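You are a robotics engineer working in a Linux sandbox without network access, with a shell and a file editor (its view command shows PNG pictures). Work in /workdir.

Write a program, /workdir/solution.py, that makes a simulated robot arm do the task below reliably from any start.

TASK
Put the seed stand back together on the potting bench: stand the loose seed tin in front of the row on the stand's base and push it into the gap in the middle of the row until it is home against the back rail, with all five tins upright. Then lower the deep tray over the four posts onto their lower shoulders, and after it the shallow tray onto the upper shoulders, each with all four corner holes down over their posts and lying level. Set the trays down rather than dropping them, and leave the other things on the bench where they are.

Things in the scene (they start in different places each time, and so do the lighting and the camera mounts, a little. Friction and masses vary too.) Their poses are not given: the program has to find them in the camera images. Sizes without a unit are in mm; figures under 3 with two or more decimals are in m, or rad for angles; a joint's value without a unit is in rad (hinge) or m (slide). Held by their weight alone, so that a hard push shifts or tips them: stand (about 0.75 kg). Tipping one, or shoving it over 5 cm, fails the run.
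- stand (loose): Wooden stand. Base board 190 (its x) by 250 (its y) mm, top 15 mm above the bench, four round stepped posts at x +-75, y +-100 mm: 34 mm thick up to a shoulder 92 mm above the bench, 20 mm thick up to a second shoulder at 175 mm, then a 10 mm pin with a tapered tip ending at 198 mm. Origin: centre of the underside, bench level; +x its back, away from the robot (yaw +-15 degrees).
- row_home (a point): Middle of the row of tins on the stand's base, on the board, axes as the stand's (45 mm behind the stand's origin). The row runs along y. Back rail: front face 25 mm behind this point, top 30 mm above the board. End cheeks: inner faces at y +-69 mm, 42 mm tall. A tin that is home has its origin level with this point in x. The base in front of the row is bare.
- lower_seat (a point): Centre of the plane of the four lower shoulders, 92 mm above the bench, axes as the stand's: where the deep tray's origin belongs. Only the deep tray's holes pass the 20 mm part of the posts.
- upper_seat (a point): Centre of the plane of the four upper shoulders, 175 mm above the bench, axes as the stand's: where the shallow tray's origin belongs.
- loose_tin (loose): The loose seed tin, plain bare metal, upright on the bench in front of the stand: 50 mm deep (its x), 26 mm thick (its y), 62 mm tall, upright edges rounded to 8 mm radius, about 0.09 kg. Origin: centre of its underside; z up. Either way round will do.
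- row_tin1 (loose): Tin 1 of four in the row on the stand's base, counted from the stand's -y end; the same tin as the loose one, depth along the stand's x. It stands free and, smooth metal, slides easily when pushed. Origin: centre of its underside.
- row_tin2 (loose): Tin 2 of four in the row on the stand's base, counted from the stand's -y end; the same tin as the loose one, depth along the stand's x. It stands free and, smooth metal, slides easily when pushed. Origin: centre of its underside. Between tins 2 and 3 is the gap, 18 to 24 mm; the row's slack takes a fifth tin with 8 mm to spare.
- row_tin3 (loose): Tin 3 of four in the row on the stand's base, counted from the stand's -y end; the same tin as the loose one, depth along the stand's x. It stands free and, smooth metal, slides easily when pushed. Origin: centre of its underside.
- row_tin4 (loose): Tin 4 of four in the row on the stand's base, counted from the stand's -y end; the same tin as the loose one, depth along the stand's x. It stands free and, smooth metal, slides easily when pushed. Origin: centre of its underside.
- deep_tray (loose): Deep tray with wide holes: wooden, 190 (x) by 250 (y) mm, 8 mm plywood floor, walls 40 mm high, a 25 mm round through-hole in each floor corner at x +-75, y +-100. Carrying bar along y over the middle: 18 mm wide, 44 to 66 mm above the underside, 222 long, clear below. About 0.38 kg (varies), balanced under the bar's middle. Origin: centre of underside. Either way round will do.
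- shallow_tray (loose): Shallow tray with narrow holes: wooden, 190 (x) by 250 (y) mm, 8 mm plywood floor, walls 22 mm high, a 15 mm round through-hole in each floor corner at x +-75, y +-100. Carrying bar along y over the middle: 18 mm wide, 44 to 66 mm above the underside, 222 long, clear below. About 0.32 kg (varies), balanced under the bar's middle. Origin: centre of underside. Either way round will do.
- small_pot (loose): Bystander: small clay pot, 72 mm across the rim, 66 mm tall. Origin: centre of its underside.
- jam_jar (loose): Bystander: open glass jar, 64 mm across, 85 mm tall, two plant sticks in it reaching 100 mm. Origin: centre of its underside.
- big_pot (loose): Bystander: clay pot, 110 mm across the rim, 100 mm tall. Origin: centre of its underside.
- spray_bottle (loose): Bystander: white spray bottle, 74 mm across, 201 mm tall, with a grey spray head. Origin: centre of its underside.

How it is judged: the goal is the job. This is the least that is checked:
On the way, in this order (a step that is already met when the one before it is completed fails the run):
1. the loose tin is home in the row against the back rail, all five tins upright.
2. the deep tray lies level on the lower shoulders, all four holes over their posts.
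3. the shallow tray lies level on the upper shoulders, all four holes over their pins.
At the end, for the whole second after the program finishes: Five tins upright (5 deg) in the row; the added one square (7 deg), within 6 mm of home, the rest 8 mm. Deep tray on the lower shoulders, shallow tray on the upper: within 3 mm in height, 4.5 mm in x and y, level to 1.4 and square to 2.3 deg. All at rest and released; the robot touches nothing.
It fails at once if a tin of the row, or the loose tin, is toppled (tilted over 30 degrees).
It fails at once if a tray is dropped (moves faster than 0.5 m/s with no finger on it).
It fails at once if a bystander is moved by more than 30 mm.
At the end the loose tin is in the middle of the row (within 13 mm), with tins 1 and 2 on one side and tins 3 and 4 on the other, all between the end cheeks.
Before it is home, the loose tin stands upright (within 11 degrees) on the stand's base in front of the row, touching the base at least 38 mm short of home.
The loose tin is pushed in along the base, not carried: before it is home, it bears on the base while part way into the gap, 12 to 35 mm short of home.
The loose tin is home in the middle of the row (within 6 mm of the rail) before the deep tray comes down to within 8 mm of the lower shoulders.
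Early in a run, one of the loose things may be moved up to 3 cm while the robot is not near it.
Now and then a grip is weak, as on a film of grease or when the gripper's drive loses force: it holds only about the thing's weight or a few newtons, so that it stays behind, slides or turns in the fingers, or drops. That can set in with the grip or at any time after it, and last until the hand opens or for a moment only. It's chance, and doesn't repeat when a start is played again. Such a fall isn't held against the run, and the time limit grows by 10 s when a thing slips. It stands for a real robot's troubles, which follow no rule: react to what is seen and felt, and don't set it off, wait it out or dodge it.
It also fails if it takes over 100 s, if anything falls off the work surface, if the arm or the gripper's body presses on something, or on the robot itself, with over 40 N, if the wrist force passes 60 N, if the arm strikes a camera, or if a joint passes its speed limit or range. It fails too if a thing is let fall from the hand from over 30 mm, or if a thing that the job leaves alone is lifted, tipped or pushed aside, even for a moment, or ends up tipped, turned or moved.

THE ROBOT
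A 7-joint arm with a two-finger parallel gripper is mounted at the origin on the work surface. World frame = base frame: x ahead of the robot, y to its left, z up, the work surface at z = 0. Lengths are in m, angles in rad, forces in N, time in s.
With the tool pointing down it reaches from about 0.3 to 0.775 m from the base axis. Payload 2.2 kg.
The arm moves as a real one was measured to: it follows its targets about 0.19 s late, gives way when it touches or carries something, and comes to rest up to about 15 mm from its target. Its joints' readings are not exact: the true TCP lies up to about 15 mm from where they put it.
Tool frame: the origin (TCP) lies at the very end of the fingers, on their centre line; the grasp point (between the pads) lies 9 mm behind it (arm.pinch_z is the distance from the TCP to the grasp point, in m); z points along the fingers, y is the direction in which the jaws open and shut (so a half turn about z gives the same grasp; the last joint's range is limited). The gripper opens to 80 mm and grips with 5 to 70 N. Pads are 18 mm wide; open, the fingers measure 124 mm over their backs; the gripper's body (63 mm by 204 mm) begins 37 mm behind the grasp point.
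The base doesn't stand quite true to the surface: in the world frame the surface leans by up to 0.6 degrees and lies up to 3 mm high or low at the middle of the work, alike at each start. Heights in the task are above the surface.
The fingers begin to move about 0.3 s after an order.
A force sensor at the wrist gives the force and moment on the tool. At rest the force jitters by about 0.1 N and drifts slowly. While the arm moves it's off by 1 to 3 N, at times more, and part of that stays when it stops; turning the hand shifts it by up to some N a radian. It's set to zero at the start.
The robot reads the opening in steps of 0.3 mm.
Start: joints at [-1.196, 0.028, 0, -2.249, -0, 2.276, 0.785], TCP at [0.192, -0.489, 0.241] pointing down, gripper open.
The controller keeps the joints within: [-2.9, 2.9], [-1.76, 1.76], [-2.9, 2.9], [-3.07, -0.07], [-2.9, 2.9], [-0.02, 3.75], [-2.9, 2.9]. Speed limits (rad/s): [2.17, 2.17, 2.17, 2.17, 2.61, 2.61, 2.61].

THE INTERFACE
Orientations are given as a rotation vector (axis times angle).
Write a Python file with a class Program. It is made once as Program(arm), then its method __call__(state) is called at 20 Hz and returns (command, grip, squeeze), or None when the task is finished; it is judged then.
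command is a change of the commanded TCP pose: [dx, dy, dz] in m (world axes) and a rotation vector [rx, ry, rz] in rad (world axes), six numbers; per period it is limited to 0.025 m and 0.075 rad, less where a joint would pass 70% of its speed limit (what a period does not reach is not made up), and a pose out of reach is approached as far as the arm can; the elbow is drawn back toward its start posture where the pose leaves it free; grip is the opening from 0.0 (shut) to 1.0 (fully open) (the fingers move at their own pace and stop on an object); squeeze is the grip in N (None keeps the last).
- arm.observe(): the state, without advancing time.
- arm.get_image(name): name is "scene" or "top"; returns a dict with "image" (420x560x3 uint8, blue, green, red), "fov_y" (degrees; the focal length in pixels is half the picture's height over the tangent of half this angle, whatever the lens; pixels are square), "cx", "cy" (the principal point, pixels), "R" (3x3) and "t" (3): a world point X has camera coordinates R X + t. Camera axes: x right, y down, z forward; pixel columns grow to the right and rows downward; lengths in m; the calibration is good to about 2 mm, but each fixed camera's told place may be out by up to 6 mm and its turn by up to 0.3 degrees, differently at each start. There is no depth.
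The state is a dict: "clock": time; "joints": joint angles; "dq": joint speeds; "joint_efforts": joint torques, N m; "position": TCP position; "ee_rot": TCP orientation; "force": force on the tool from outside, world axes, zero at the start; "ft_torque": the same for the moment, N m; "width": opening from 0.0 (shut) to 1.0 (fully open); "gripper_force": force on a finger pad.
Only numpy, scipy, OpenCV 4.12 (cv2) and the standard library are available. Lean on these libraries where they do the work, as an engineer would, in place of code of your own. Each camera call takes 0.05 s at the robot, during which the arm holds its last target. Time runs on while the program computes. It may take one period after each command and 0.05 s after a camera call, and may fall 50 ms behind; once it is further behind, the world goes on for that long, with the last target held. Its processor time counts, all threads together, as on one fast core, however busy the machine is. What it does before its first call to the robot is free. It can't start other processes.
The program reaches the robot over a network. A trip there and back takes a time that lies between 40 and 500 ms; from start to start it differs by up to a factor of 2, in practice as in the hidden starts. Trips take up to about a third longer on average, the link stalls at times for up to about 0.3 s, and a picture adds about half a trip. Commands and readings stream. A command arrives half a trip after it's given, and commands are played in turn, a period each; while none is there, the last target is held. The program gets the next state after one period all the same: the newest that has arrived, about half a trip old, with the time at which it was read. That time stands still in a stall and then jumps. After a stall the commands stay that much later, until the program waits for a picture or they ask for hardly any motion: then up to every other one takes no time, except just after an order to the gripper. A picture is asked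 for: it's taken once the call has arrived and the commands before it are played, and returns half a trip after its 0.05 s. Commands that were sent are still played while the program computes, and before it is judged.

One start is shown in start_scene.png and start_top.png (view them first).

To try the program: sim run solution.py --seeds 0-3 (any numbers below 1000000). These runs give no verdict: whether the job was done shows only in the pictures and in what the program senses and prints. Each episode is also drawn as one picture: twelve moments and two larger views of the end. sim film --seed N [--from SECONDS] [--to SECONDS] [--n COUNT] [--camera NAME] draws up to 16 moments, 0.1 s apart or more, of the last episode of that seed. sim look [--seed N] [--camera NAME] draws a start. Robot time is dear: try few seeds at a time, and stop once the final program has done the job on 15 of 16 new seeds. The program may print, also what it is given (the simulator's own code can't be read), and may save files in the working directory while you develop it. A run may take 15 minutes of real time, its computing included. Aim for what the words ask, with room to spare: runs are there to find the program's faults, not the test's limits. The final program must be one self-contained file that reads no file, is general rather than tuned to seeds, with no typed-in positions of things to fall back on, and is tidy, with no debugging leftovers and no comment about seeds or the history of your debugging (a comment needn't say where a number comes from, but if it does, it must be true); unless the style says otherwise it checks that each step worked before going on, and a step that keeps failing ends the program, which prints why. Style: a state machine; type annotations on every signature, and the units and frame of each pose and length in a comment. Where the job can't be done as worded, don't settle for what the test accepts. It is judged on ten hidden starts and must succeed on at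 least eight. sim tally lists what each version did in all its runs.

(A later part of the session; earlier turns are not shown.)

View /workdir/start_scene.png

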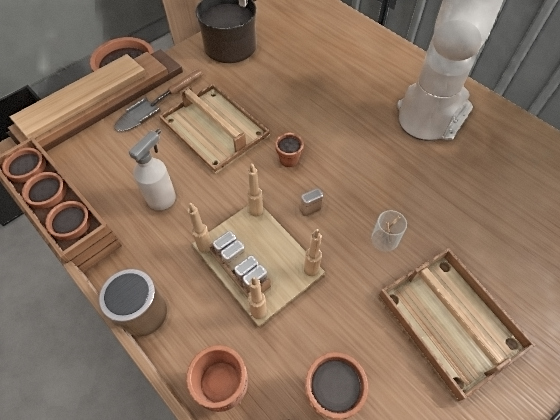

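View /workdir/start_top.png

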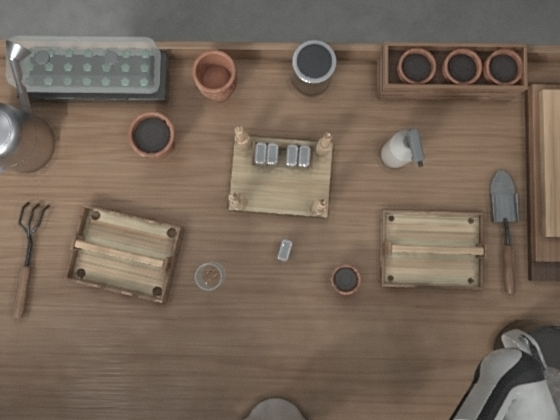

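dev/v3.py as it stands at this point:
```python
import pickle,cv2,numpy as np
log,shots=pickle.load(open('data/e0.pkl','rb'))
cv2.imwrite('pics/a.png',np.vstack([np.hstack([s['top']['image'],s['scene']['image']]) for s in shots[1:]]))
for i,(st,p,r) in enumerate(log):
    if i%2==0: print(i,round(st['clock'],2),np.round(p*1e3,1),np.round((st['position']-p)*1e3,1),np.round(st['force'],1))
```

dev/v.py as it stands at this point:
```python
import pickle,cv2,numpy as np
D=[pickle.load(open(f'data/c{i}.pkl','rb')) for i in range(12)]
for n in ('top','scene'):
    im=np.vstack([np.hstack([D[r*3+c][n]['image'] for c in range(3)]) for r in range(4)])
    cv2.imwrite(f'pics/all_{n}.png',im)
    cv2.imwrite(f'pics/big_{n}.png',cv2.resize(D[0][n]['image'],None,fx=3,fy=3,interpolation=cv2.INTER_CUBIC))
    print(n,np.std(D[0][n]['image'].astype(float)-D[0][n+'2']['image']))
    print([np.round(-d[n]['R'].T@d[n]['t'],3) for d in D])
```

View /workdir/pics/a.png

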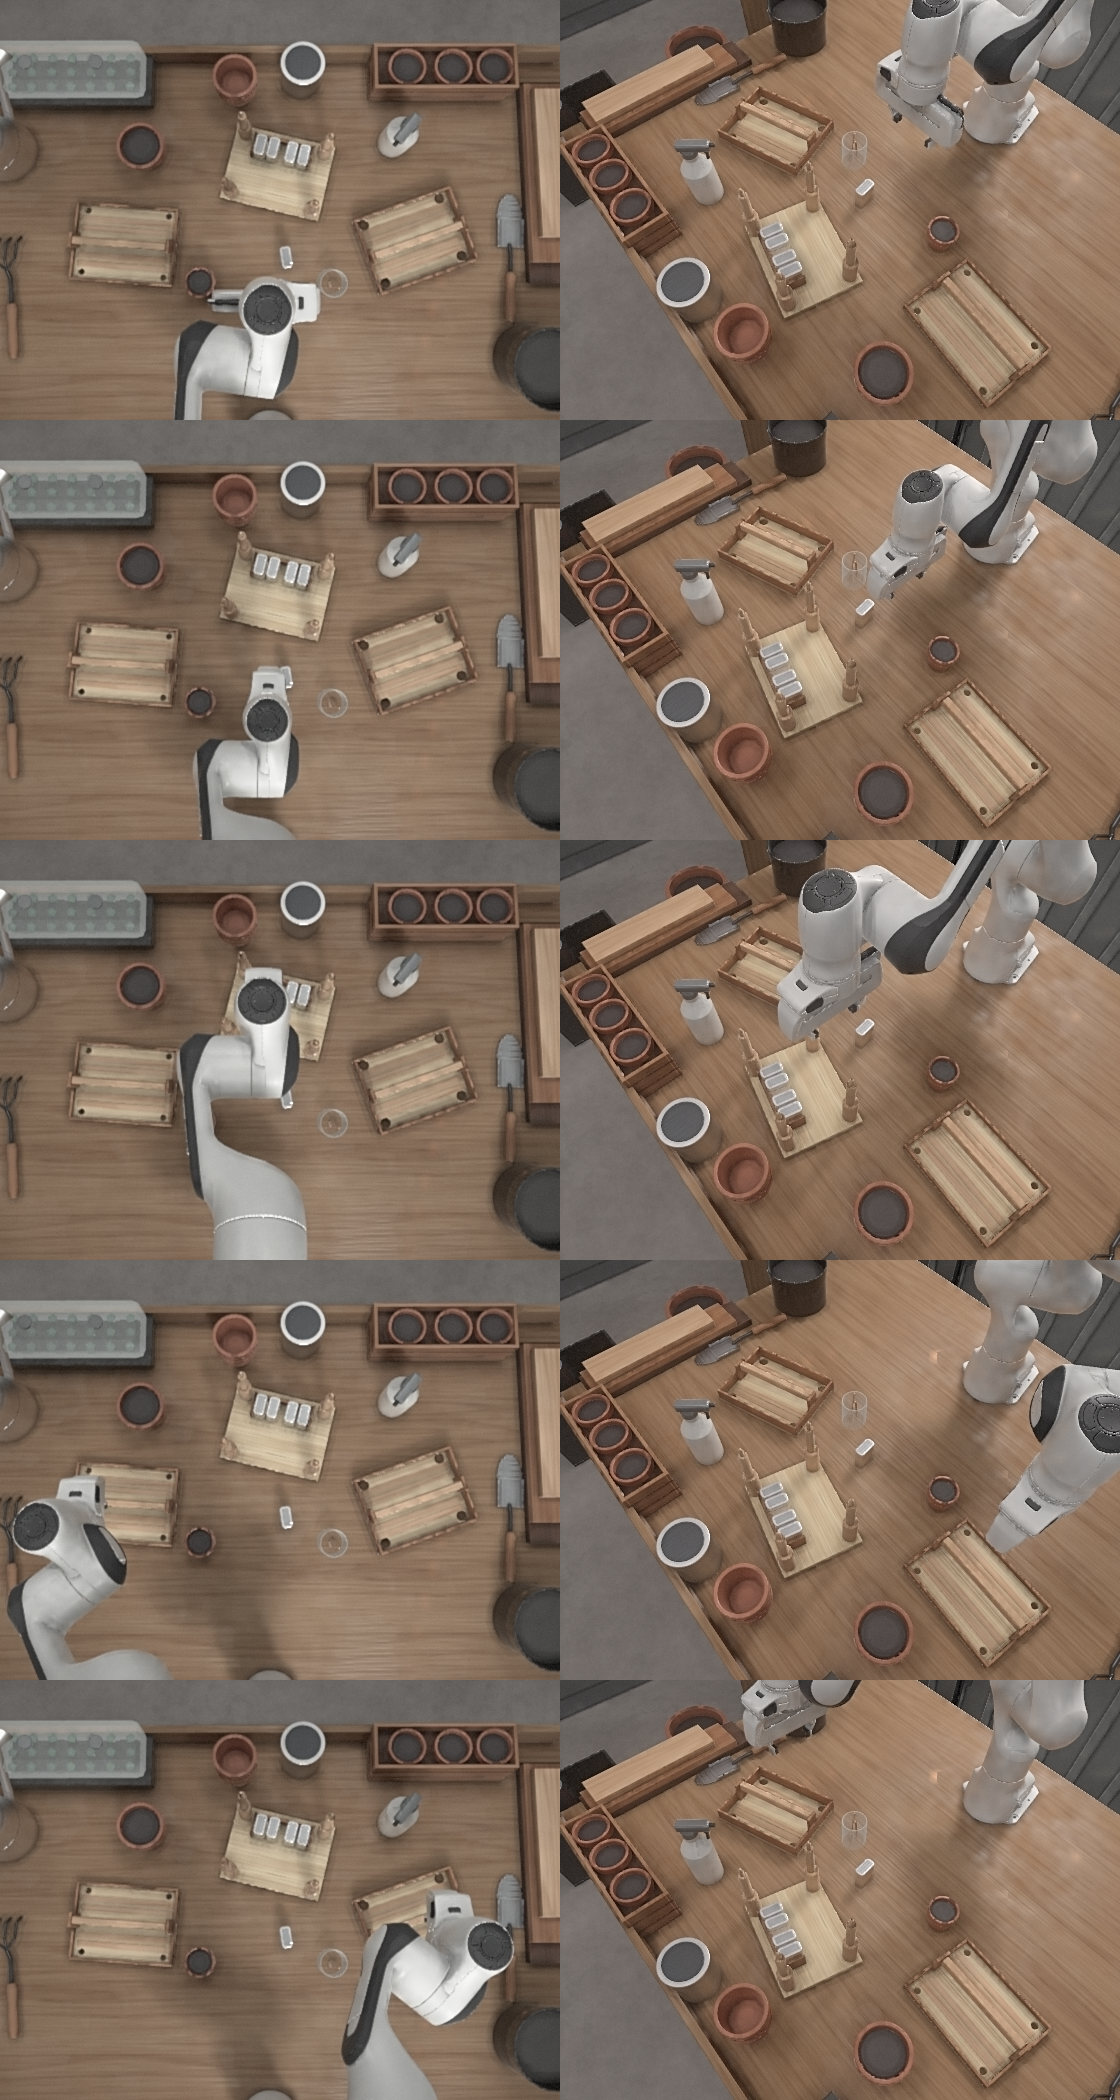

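```bash
cd /workdir; cat > dev/v3.py <<'E'
import pickle,cv2,numpy as np
from scipy.spatial.transform import Rotation as Rot
log,shots=pickle.load(open('data/e0.pkl','rb'))
def proj(c,X):
    f=210/np.tan(np.radians(c['fov_y'])/2); P=X@np.array(c['R']).T+c['t']; return P[...,:2]/P[...,2:]*f+[c['cx'],c['cy']]
rows=[]
for s in shots[1:4]:
    r=[]
    st=s['st']; R=Rot.from_rotvec(st['ee_rot']).as_matrix()
    for n in ('top','scene'):
        c=s[n]; u=proj(c,st['position']+R@[0,0,-.12]); x0,y0=max(0,int(u[0]-70)),max(0,int(u[1]-60))
        a=cv2.resize(c['image'][y0:y0+120,x0:x0+140],None,fx=6,fy=6,interpolation=cv2.INTER_CUBIC)
        for P in ([0,.04,0],[0,-.04,0],[0,0,-.3],[.0315,.102,-.046],[-.0315,.102,-.046],[.0315,-.102,-.046],[-.0315,-.102,-.046]):
            q=(proj(c,st['position']+R@P)-[x0,y0]+.5)*6; cv2.circle(a,tuple(q.astype(int).tolist()),3,(0,0,255),-1)
        r.append(a)
    rows.append(np.hstack(r))
cv2.imwrite('pics/a.png',np.vstack(rows))
E
python3 dev/v3.py
```

View /workdir/pics/a.png

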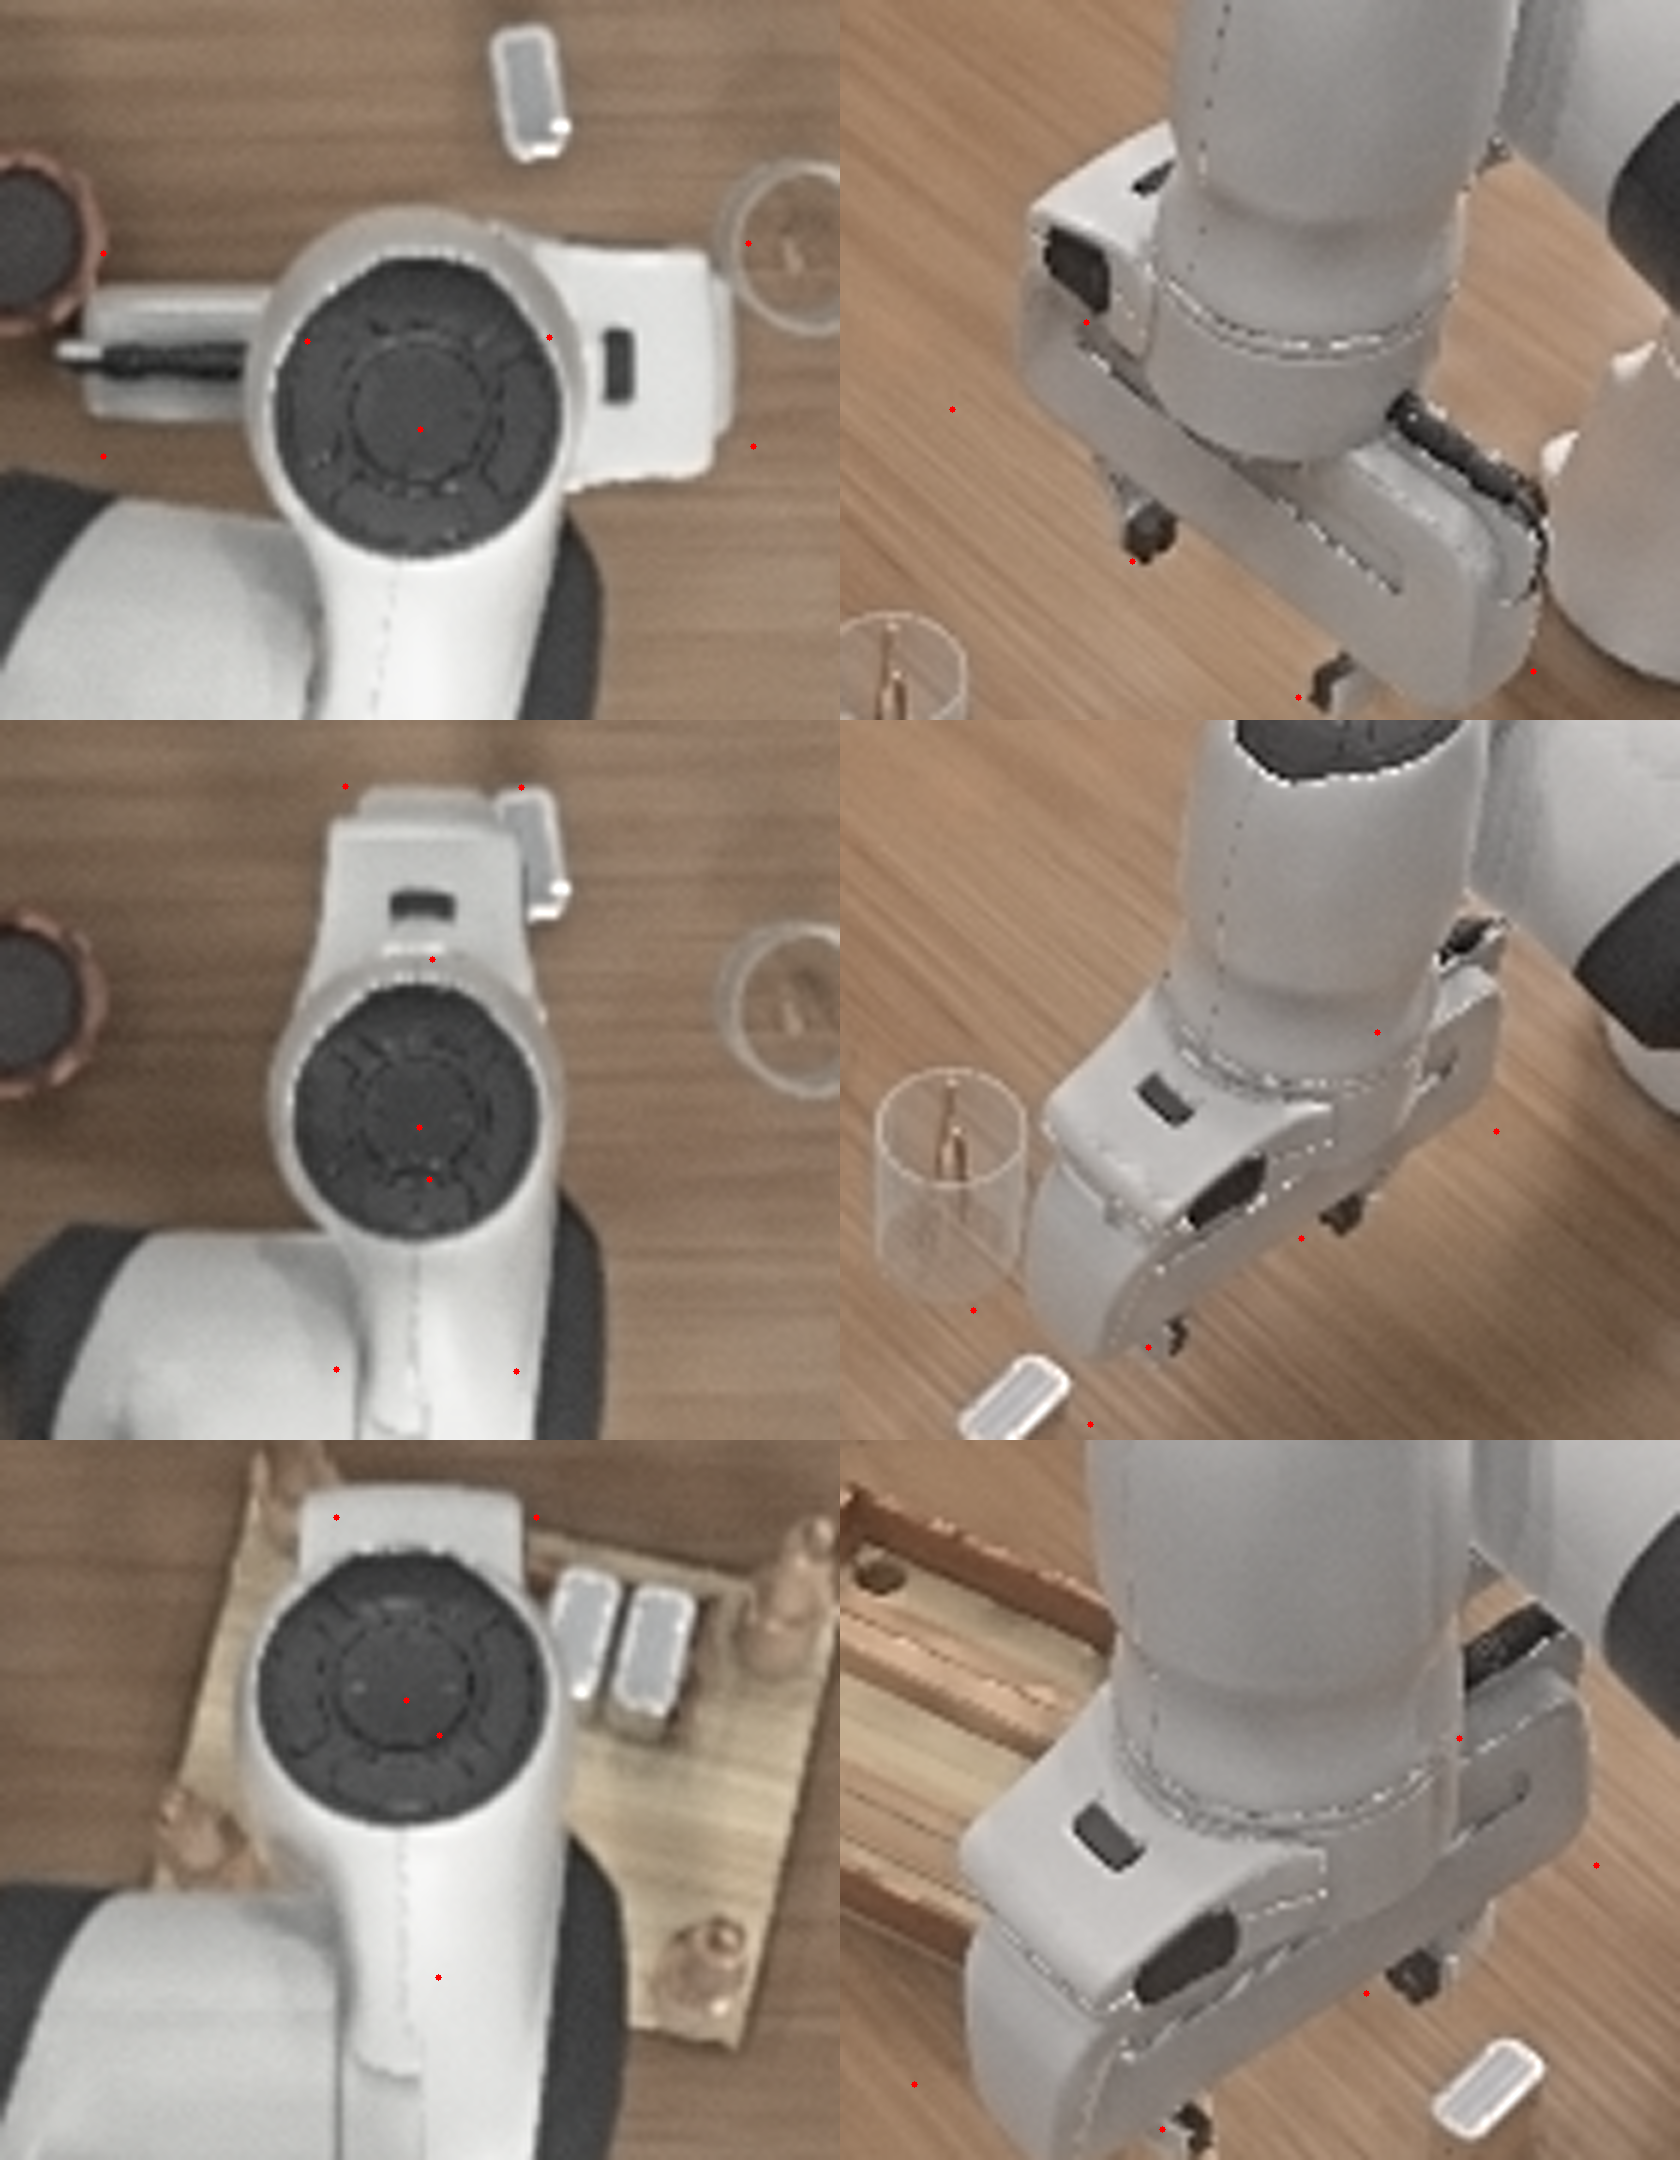

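```bash
cd /workdir; cat > dev/vis.py <<'E'
from __future__ import annotations
from dataclasses import dataclass, field
import cv2, numpy as np
from scipy.optimize import least_squares
from scipy.spatial.transform import Rotation as Rot
Array=np.ndarray
PALE,METAL,LIGHT=0,1,2

@dataclass(frozen=True)
class Pose:
    p: Array
    R: Array
    def __matmul__(s,o): return Pose(s.p+s.R@o.p,s.R@o.R)
    def apply(s,X): return np.asarray(X)@s.R.T+s.p
    def inv(s): return Pose(-s.R.T@s.p,s.R.T)
    def nudged(s,d): return Pose(s.p+d[:3],cv2.Rodrigues(np.asarray(d[3:6],float))[0]@s.R)
    @property
    def yaw(s): return float(np.arctan2(s.R[1,0],s.R[0,0]))
def flat(x,y,z=0.,yaw=0.):
    c,s=np.cos(yaw),np.sin(yaw)
    return Pose(np.array([x,y,z],float),np.array([[c,-s,0],[s,c,0],[0,0,1.]]))

class View:
    def __init__(s,shot,pose=None):
        s.pose=pose or Pose(np.array(shot['t']),np.array(shot['R'])).inv()
        s.f=shot['image'].shape[0]/2/np.tan(np.radians(shot['fov_y'])/2); s.c=np.array([shot['cx'],shot['cy']]); s.k=0
        s.raw=shot['image']
        b,g,r=cv2.split(cv2.GaussianBlur(shot['image'].astype(np.float32),(0,0),0.6))
        mid=np.s_[120:360:3,120:440:3]
        kg=np.median(g[mid]/(r[mid]+1)); kb=np.median(b[mid]/(r[mid]+1)); lv=np.median(r[mid])
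        s.kg,s.kb=kg,kb
        s.ch=cv2.merge([(g-kg*r)/(0.12*lv),(b-kb*r)/(0.35*lv),(r+g)/lv])
        s.grey=(b/(r+1)-kb)/(1-kb)
        s.hue=(g/(r+1)-kg)/0.12
    def project(s,X,pose=None):
        pose=pose or s.pose
        P=(X-pose.p)@pose.R; u=P[...,:2]/P[...,2:]
        if s.k: u=u*(1+s.k*(u*u).sum(-1,keepdims=True))
        return u*s.f+s.c
def sample(im,uv):
    return cv2.remap(im,uv.astype(np.float32),None,cv2.INTER_LINEAR,borderMode=cv2.BORDER_CONSTANT,borderValue=(np.nan,)*4)

CELL=0.004
GX,GY=np.meshgrid(np.arange(0.2,0.8,CELL),np.arange(-0.58,0.58,CELL),indexing='ij')
def plan(v,im,z):
    return np.nan_to_num(sample(im,v.project(np.dstack([GX,GY,np.full_like(GX,z)]))))
def box_kernel(hx,hy,ring,yaw):
    n=int(np.hypot(hx+ring,hy+ring)/CELL)+1
    x,y=np.mgrid[-n:n+1,-n:n+1]*CELL
    d=np.maximum(abs(x*np.cos(yaw)+y*np.sin(yaw))-hx,abs(y*np.cos(yaw)-x*np.sin(yaw))-hy)
    a=np.clip(.5-d/CELL,0,1); o=np.clip(.5-(d-ring)/CELL,0,1)-a
    return (a/a.sum()-o/o.sum()).astype(np.float32)
def find_boxes(im,hx,hy,ring,count,apart):
    yaws=np.radians(np.arange(-90,90,6))
    S=np.array([cv2.filter2D(im,-1,box_kernel(hx,hy,ring,y)) for y in yaws]); best=S.max(0); out=[]
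    for _ in range(count):
        i=np.unravel_index(best.argmax(),best.shape)
        out.append((float(best[i]),flat(GX[i],GY[i],0,yaws[S[:,i[0],i[1]].argmax()])))
        best[np.hypot(GX-GX[i],GY-GY[i])<apart]=-9
    return out

# edges: rows [point(3), tangent(3), toward low side(3), channel]
def line(a,b,out,ch,step=0.005):
    a,b=np.array(a,float),np.array(b,float); L=np.linalg.norm(b-a); n=max(2,int(L/step))
    P=a+np.outer((np.arange(n)+.5)/n,b-a)
    return np.c_[P,np.tile(np.r_[(b-a)/L,out,ch],(n,1))]
def arc(c,r,sign,ch,a0=0,a1=2*np.pi,n=16):
    a=a0+(a1-a0)*(np.arange(n)+.5)/n; N=np.c_[np.cos(a),np.sin(a),0*a]
    return np.c_[c+r*N,-N[:,1],N[:,0],0*a,sign*N,np.full(n,ch)]
def sides(hx,hy):
    for n,t,h,l in (((1,0,0),(0,1,0),hx,hy),((-1,0,0),(0,1,0),hx,hy),((0,1,0),(1,0,0),hy,hx),((0,-1,0),(1,0,0),hy,hx)):
        yield np.array(n,float),np.array(t,float),h,l
UP=np.array([0,0,1.])
CORNERS=np.array([[x,y,0] for x in (-.075,.075) for y in (-.1,.1)])
def blocked(P,eye,boxes):
    if not len(boxes): return np.zeros(len(P),bool)
    B=np.array(boxes,float); d=(eye-P)[:,None]+1e-9
    t0=(B[:,0]-P[:,None])/d; t1=(B[:,1]-P[:,None])/d
    return (np.maximum(np.minimum(t0,t1).max(2),0.002)<np.maximum(t0,t1).min(2)).any(1)
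def box(x,y,hx,hy,z0,z1): return [[x-hx,y-hy,z0],[x+hx,y+hy,z1]]
WALL=0.006
def tray_edges(h,r):
    def edges(eye):
        E=[]
        for n,t,d,l in sides(.095-WALL,.125-WALL):
            z=0.008 if eye@n<d else h
            E.append(line(n*d-t*(l-.008)+z*UP,n*d+t*(l-.008)+z*UP,n,PALE))
        H=np.vstack([arc(c+.008*UP,r,-1,LIGHT) for c in CORNERS])
        walls=[box(s*.092,0,.007,.125,0,h) for s in (1,-1)]+[box(0,s*.122,.095,.007,0,h) for s in (1,-1)]
        H=H[~blocked(H[:,:3],eye,[box(s*.092,0,.0045,.125,0,h+.004) for s in (1,-1)]+[box(0,s*.122,.095,.0045,0,h+.004) for s in (1,-1)])]
        E=np.vstack(E); E=E[~blocked(E[:,:3],eye,[box(0,0,.013,.125,.04,.07)]+[box(0,s*.118,.022,.01,0,.07) for s in (1,-1)]+[box(c[0],c[1],r,r,.008,.012) for c in CORNERS])]
        return np.vstack([E,H])
    return edges
def stand_edges(eye):
    E=[]
    for n,t,d,l in sides(.095,.125):
        E.append(line(n*d-t*(l-.004)+.015*UP,n*d+t*(l-.004)+.015*UP,n,LIGHT if (eye@n-d)/eye[2]>.1 else PALE))
    E=np.vstack(E)
    return E[~blocked(E[:,:3],eye,[box(c[0],c[1],.019,.019,0,.096) for c in CORNERS]+[box(c[0],c[1],.013,.013,0,.2) for c in CORNERS]+[box(.049,0,.03,.076,0,.08)])]
def lid_edges(eye):
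    E=[line(n*d-t*(l-.008)+.062*UP,n*d+t*(l-.008)+.062*UP,n,METAL,.003) for n,t,d,l in sides(.025,.013)]
    for i,(x,y) in enumerate(((1,1),(-1,1),(-1,-1),(1,-1))):
        E.append(arc(np.array([x*.017,y*.005,.062]),.008,1,METAL,i*np.pi/2,(i+1)*np.pi/2,3))
    return np.vstack(E)
DEEP,SHALLOW=tray_edges(.04,.0125),tray_edges(.022,.0075)

def match(v,model,pose,reach,keep=None):
    E=model(pose.inv().apply(v.pose.p))
    if keep is not None: E=E[keep(v,pose.apply(E[:,:3]))]
    P=E[:,:3]; uv=v.project(pose.apply(P))
    t=v.project(pose.apply(P+1e-3*E[:,3:6]))-uv; o=v.project(pose.apply(P+1e-3*E[:,6:9]))-uv
    n=np.c_[t[:,1],-t[:,0]]/np.linalg.norm(t,axis=1)[:,None]; n*=np.sign((n*o).sum(1))[:,None]
    s=np.arange(-reach-1,reach+1.01,.5); ch=E[:,9].astype(int); i=np.arange(len(E))
    q=uv[:,None]+s[None,:,None]*n[:,None]
    prof=sample(v.ch,q)[i,:,ch]
    g=prof[:,:-2]-prof[:,2:]; s=s[1:-1]
    ok=np.isfinite(g).all(1)&((ch==METAL)|~(sample(v.grey,q)>.6).any(1)); g=np.nan_to_num(g)
    k=g[:,1:-1].argmax(1)+1; a,b,c=g[i,k-1],g[i,k],g[i,k+1]
    seen=ok.sum()
    ok&=(b>.1)&(b>=a)&(b>=c)
    d=s[k]+.25*(a-c)/np.minimum(a-2*b+c,-1e-6)
    return dict(P=P[ok],uv=(uv+d[:,None]*n)[ok],n=n[ok],w=np.clip(b[ok]/.4,0,1),ch=ch[ok],seen=seen,d=d[ok],b=b[ok])
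def resid(v,m,pose,cam=None):
    return ((v.project(pose.apply(m['P']),cam)-m['uv'])*m['n']).sum(1)
FLAT=np.array([1,1,0,0,0,1.])
def fit(views,model,pose,sigma=FLAT,reaches=(5,3,2),keep=None):
    free=np.flatnonzero(sigma); x=np.zeros(len(free))
    def at(x):
        d=np.zeros(6); d[free]=x; return pose.nudged(d)
    for r in reaches:
        M=[match(v,model,at(x),r,keep) for v in views]
        def f(x):
            p=at(x); return np.concatenate([robust(resid(v,m,p),r/4)*m['w'] for v,m in zip(views,M)]+[x/sigma[free]])
        x=least_squares(f,x,method='lm',max_nfev=40,x_scale=0.01,xtol=1e-3,ftol=1e-3).x
    p=at(x); good=sum((abs(resid(v,m,p))<.7).sum() for v,m in zip(views,M))
    return p,good/max(1,sum(m['seen'] for m in M)),M
def robust(r,s): return np.sign(r)*s*np.sqrt(np.log1p((r/s)**2))
E
cat > dev/t1.py <<'E'
import pickle,sys,time; sys.path.insert(0,'dev')
from vis import *
np.set_printoptions(precision=2,suppress=True,linewidth=170)
def fmt(p): return np.r_[p.p[:2]*1e3,np.degrees(p.yaw)]
out=[]
for i in range(12):
    d=pickle.load(open(f'data/c{i}.pkl','rb')); t0=time.time()
    top,sc=View(d['top']),View(d['scene'])
    wood=np.clip(top.hue,0,.7)*(top.grey<.6)
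    B=find_boxes(plan(top,wood.astype(np.float32),.012),.09,.12,.015,4,.18)
    T=find_boxes(plan(top,np.clip(top.grey,0,1)*np.clip(top.ch[...,2],0,1.5),.062),.025,.013,.012,3,.03)
    print(i,'t',round(time.time()-t0,2),[(round(s,2),fmt(p)) for s,p in B],'\n  ',[(round(s,2),fmt(p)) for s,p in T])
    o={}
    for s,p in B[:3]:
        r=[fit([top],m,p) for m in (stand_edges,DEEP,SHALLOW)]; k=int(np.argmax([x[1] for x in r]))
        r2=fit([sc],(stand_edges,DEEP,SHALLOW)[k],r[k][0],reaches=(6,4,2,2))
        print('    ',k,np.array([x[1] for x in r]),fmt(r[k][0]),'scene',fmt(r2[0])-fmt(r[k][0]),round(r2[1],2))
        o[k]=(r[k][0],r2[0])
    o[3]=T[0][1]; out.append(o)
pickle.dump(out,open('data/init.pkl','wb'))
E
python3 dev/t1.py
```

```text
0 t 0.28 [(0.37, array([628., -20., -12.])), (0.35, array([476., 360.,  -6.])), (0.31, array([ 480., -352.,   18.])), (0.09, array([ 200., -180.,    0.]))] 
   [(1.0, array([428., -52.,   6.])), (0.71, array([712.,  24., -12.])), (0.7, array([684., -84., -12.]))]
     0 [0.46 0.42 0.45] [625.37 -13.59 -14.02] scene [13.95 -8.23 -0.02] 1.0
     0 [0.49 0.29 0.42] [484.55 357.01  -4.55] scene [-13.     3.95   0.04] 0.39
     1 [0.22 0.57 0.33] [ 478.67 -350.23   19.1 ] scene [-9.32 -2.19 -0.77] 0.6
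1 t 0.28 [(0.48, array([492., 376., -18.])), (0.38, array([ 428., -332.,   -6.])), (0.37, array([608.,  44.,  12.])), (0.08, array([308., 564.,  78.]))] 
   [(1.08, array([428., -24.,  30.])), (0.86, array([ 748., -348.,  -60.])), (0.79, array([684.,  36.,  12.]))]
     2 [0.51 0.59 0.63] [494.69 376.9  -15.01] scene [ 8.78 -9.32 -0.23] 0.48
     1 [0.46 0.51 0.34] [ 426.26 -327.13   -8.9 ] scene [10.43 -7.46 -0.05] 0.67
     0 [0.42 0.19 0.21] [601.99  41.23  12.91] scene [ -9.39 -12.31  -0.15] 0.39
2 t 0.24 [(0.46, array([452., 384.,  18.])), (0.39, array([ 432., -384.,    6.])), (0.32, array([608., -16., -12.])), (0.08, array([ 388., -124.,    0.]))] 
   [(1.04, array([432.,   0.,  18.])), (0.72, array([668., -80., -12.])), (0.72, array([692.,  24., -12.]))]
     0 [0.57 0.46 0.51] [460.55 386.21  15.35] scene [-7.51  3.69 -0.33] 0.49
     0 [0.58 0.54 0.38] [ 439.88 -384.33    7.38] scene [2.18 1.76 0.45] 0.46
     0 [0.45 0.17 0.21] [610.3  -13.31 -12.17] scene [-20.52  11.5    0.95] 0.52
3 t 0.27 [(0.31, array([ 420., -356.,  -18.])), (0.31, array([600., -28.,   0.])), (0.3, array([492., 364.,  12.])), (0.1, array([ 792., -300.,   72.]))] 
   [(1.03, array([424.,  64., -12.])), (0.73, array([668.,  28.,   0.])), (0.7, array([672., -80.,   0.]))]
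     2 [0.38 0.31 0.44] [ 423.14 -353.99  -16.53] scene [3.92 7.43 0.11] 0.58
     0 [0.45 0.17 0.22] [596.03 -29.12   2.74] scene [-13.56   5.07  -0.5 ] 0.44
     1 [0.44 0.57 0.33] [491.9  360.31  10.94] scene [1.31 4.18 0.15] 0.59
4 t 0.25 [(0.32, array([628.,   8., -12.])), (0.29, array([456., 364.,   6.])), (0.27, array([ 444., -372.,   18.])), (0.06, array([ 228., -536.,    0.]))] 
   [(1.05, array([432.,  64., -24.])), (0.79, array([688., -60., -12.])), (0.75, array([712.,  48., -12.]))]
     0 [0.42 0.21 0.15] [628.55   9.74 -12.29] scene [-12.24  -2.33   0.47] 0.53
     2 [0.45 0.35 0.54] [459.03 361.55   5.41] scene [-7.8  -2.71  0.32] 0.63
     2 [0.46 0.39 0.5 ] [ 439.36 -368.74   17.96] scene [  1.66 -11.63   0.55] 0.55
5 t 0.25 [(0.45, array([ 484., -384.,  -18.])), (0.38, array([472., 380.,  18.])), (0.24, array([628.,  28.,  -6.])), (0.07, array([224., 540.,   0.]))] 
   [(1.09, array([432., -32., -24.])), (0.84, array([692., -32.,  -6.])), (0.76, array([696.,   0.,  -6.]))]
     2 [0.17 0.35 0.43] [ 486.38 -381.4   -20.31] scene [ 5.57 -8.37  0.46] 0.66
     0 [0.47 0.46 0.42] [475.18 382.56  15.39] scene [-8.55 -9.49  0.69] 0.59
     0 [0.43 0.4  0.17] [622.4   30.81  -6.87] scene [-9.47 -1.68  1.  ] 0.45
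6 t 0.24 [(0.34, array([ 428., -368.,   -6.])), (0.27, array([480., 368.,  12.])), (0.16, array([612., -12.,  -6.])), (0.09, array([792., 284., -66.]))] 
   [(1.01, array([432., -52.,   0.])), (0.78, array([688.,  36.,   0.])), (0.75, array([684., -72.,  -6.]))]
     0 [0.48 0.45 0.44] [ 419.9  -364.6    -7.76] scene [14.29 -1.54  0.61] 0.7
     0 [0.53 0.49 0.42] [478.3  364.87  14.67] scene [-1.63 -4.22  0.33] 0.54
     0 [0.45 0.16 0.14] [611.   -13.27  -4.05] scene [1.89 2.62 0.21] 0.44
7 t 0.25 [(0.32, array([ 472., -360.,  -12.])), (0.27, array([420., 364.,  18.])), (0.25, array([620.,  36.,  -6.])), (0.06, array([ 800., -356.,  -90.]))] 
   [(1.07, array([428., -48., -24.])), (0.75, array([ 732., -380.,   48.])), (0.73, array([684., -24.,  -6.]))]
     0 [0.61 0.42 0.49] [ 471.67 -361.63   -9.96] scene [-12.21   2.23  -0.31] 0.58
     0 [0.51 0.38 0.41] [421.9  362.49  16.91] scene [ 3.96  5.08 -0.22] 0.37
     0 [0.43 0.16 0.16] [617.33  38.63  -7.91] scene [-15.32   6.12  -0.25] 0.47
8 t 0.25 [(0.41, array([420., 340., -12.])), (0.36, array([ 468., -372.,   -6.])), (0.3, array([608.,  32.,  12.])), (0.1, array([792., 348., -78.]))] 
   [(1.06, array([436., -52., -12.])), (0.73, array([720., 376., -42.])), (0.72, array([668., 100.,  12.]))]
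     0 [0.69 0.54 0.45] [420.05 340.67 -11.16] scene [3.53 0.86 0.09] 0.74
     0 [0.59 0.54 0.39] [ 465.69 -372.14   -4.51] scene [-1.24 -8.75  0.14] 0.68
     0 [0.44 0.17 0.16] [604.91  34.63   8.36] scene [-9.77  1.28 -0.44] 0.42
9 t 0.27 [(0.39, array([640., -20.,   6.])), (0.33, array([500., 384.,   6.])), (0.31, array([ 500., -384.,    0.])), (0.06, array([ 792., -304.,   66.]))] 
   [(1.0, array([436.,  40.,  24.])), (0.75, array([716., -64.,  12.])), (0.73, array([704.,  12.,   6.]))]
     0 [0.49 0.42 0.11] [633.31 -21.     7.84] scene [-5.11  3.85 -0.51] 0.45
     2 [0.45 0.33 0.58] [498.3 383.    4.1] scene [-10.47   1.64   0.29] 0.71
     1 [0.35 0.54 0.38] [ 499.7  -376.97    1.89] scene [-6.04  5.28  0.08] 0.7
10 t 0.26 [(0.31, array([632., -20., -12.])), (0.31, array([ 448., -352.,  -12.])), (0.29, array([464., 360.,   6.])), (0.07, array([364.,  72.,  24.]))] 
   [(1.06, array([428.,  52.,  24.])), (0.83, array([692., -88., -12.])), (0.8, array([700., -52., -12.]))]
     0 [0.43 0.18 0.16] [629.01 -19.04  -9.75] scene [-2.05  5.1  -0.38] 0.53
     0 [0.68 0.29 0.43] [ 445.85 -349.02  -10.04] scene [-1.27  1.76 -0.24] 0.68
     2 [0.4  0.46 0.51] [466.47 352.27   4.24] scene [-2.73  0.61 -0.12] 0.53
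11 t 0.29 [(0.35, array([ 484., -380.,   -6.])), (0.32, array([592.,   4., -12.])), (0.28, array([440., 372.,  12.])), (0.11, array([ 796., -308.,   60.]))] 
   [(1.02, array([432., -44.,   0.])), (0.75, array([ 768., -356.,  -30.])), (0.66, array([652., -64., -12.]))]
     0 [0.58 0.37 0.51] [ 492.78 -382.67   -8.82] scene [-7.65 -1.75  0.39] 0.68
     0 [0.44 0.2  0.16] [590.79   6.01 -13.51] scene [-0.09 -0.28  0.56] 0.55
     0 [0.5  0.47 0.36] [449.5  369.91  12.22] scene [1.68 7.03 0.08] 0.35
```

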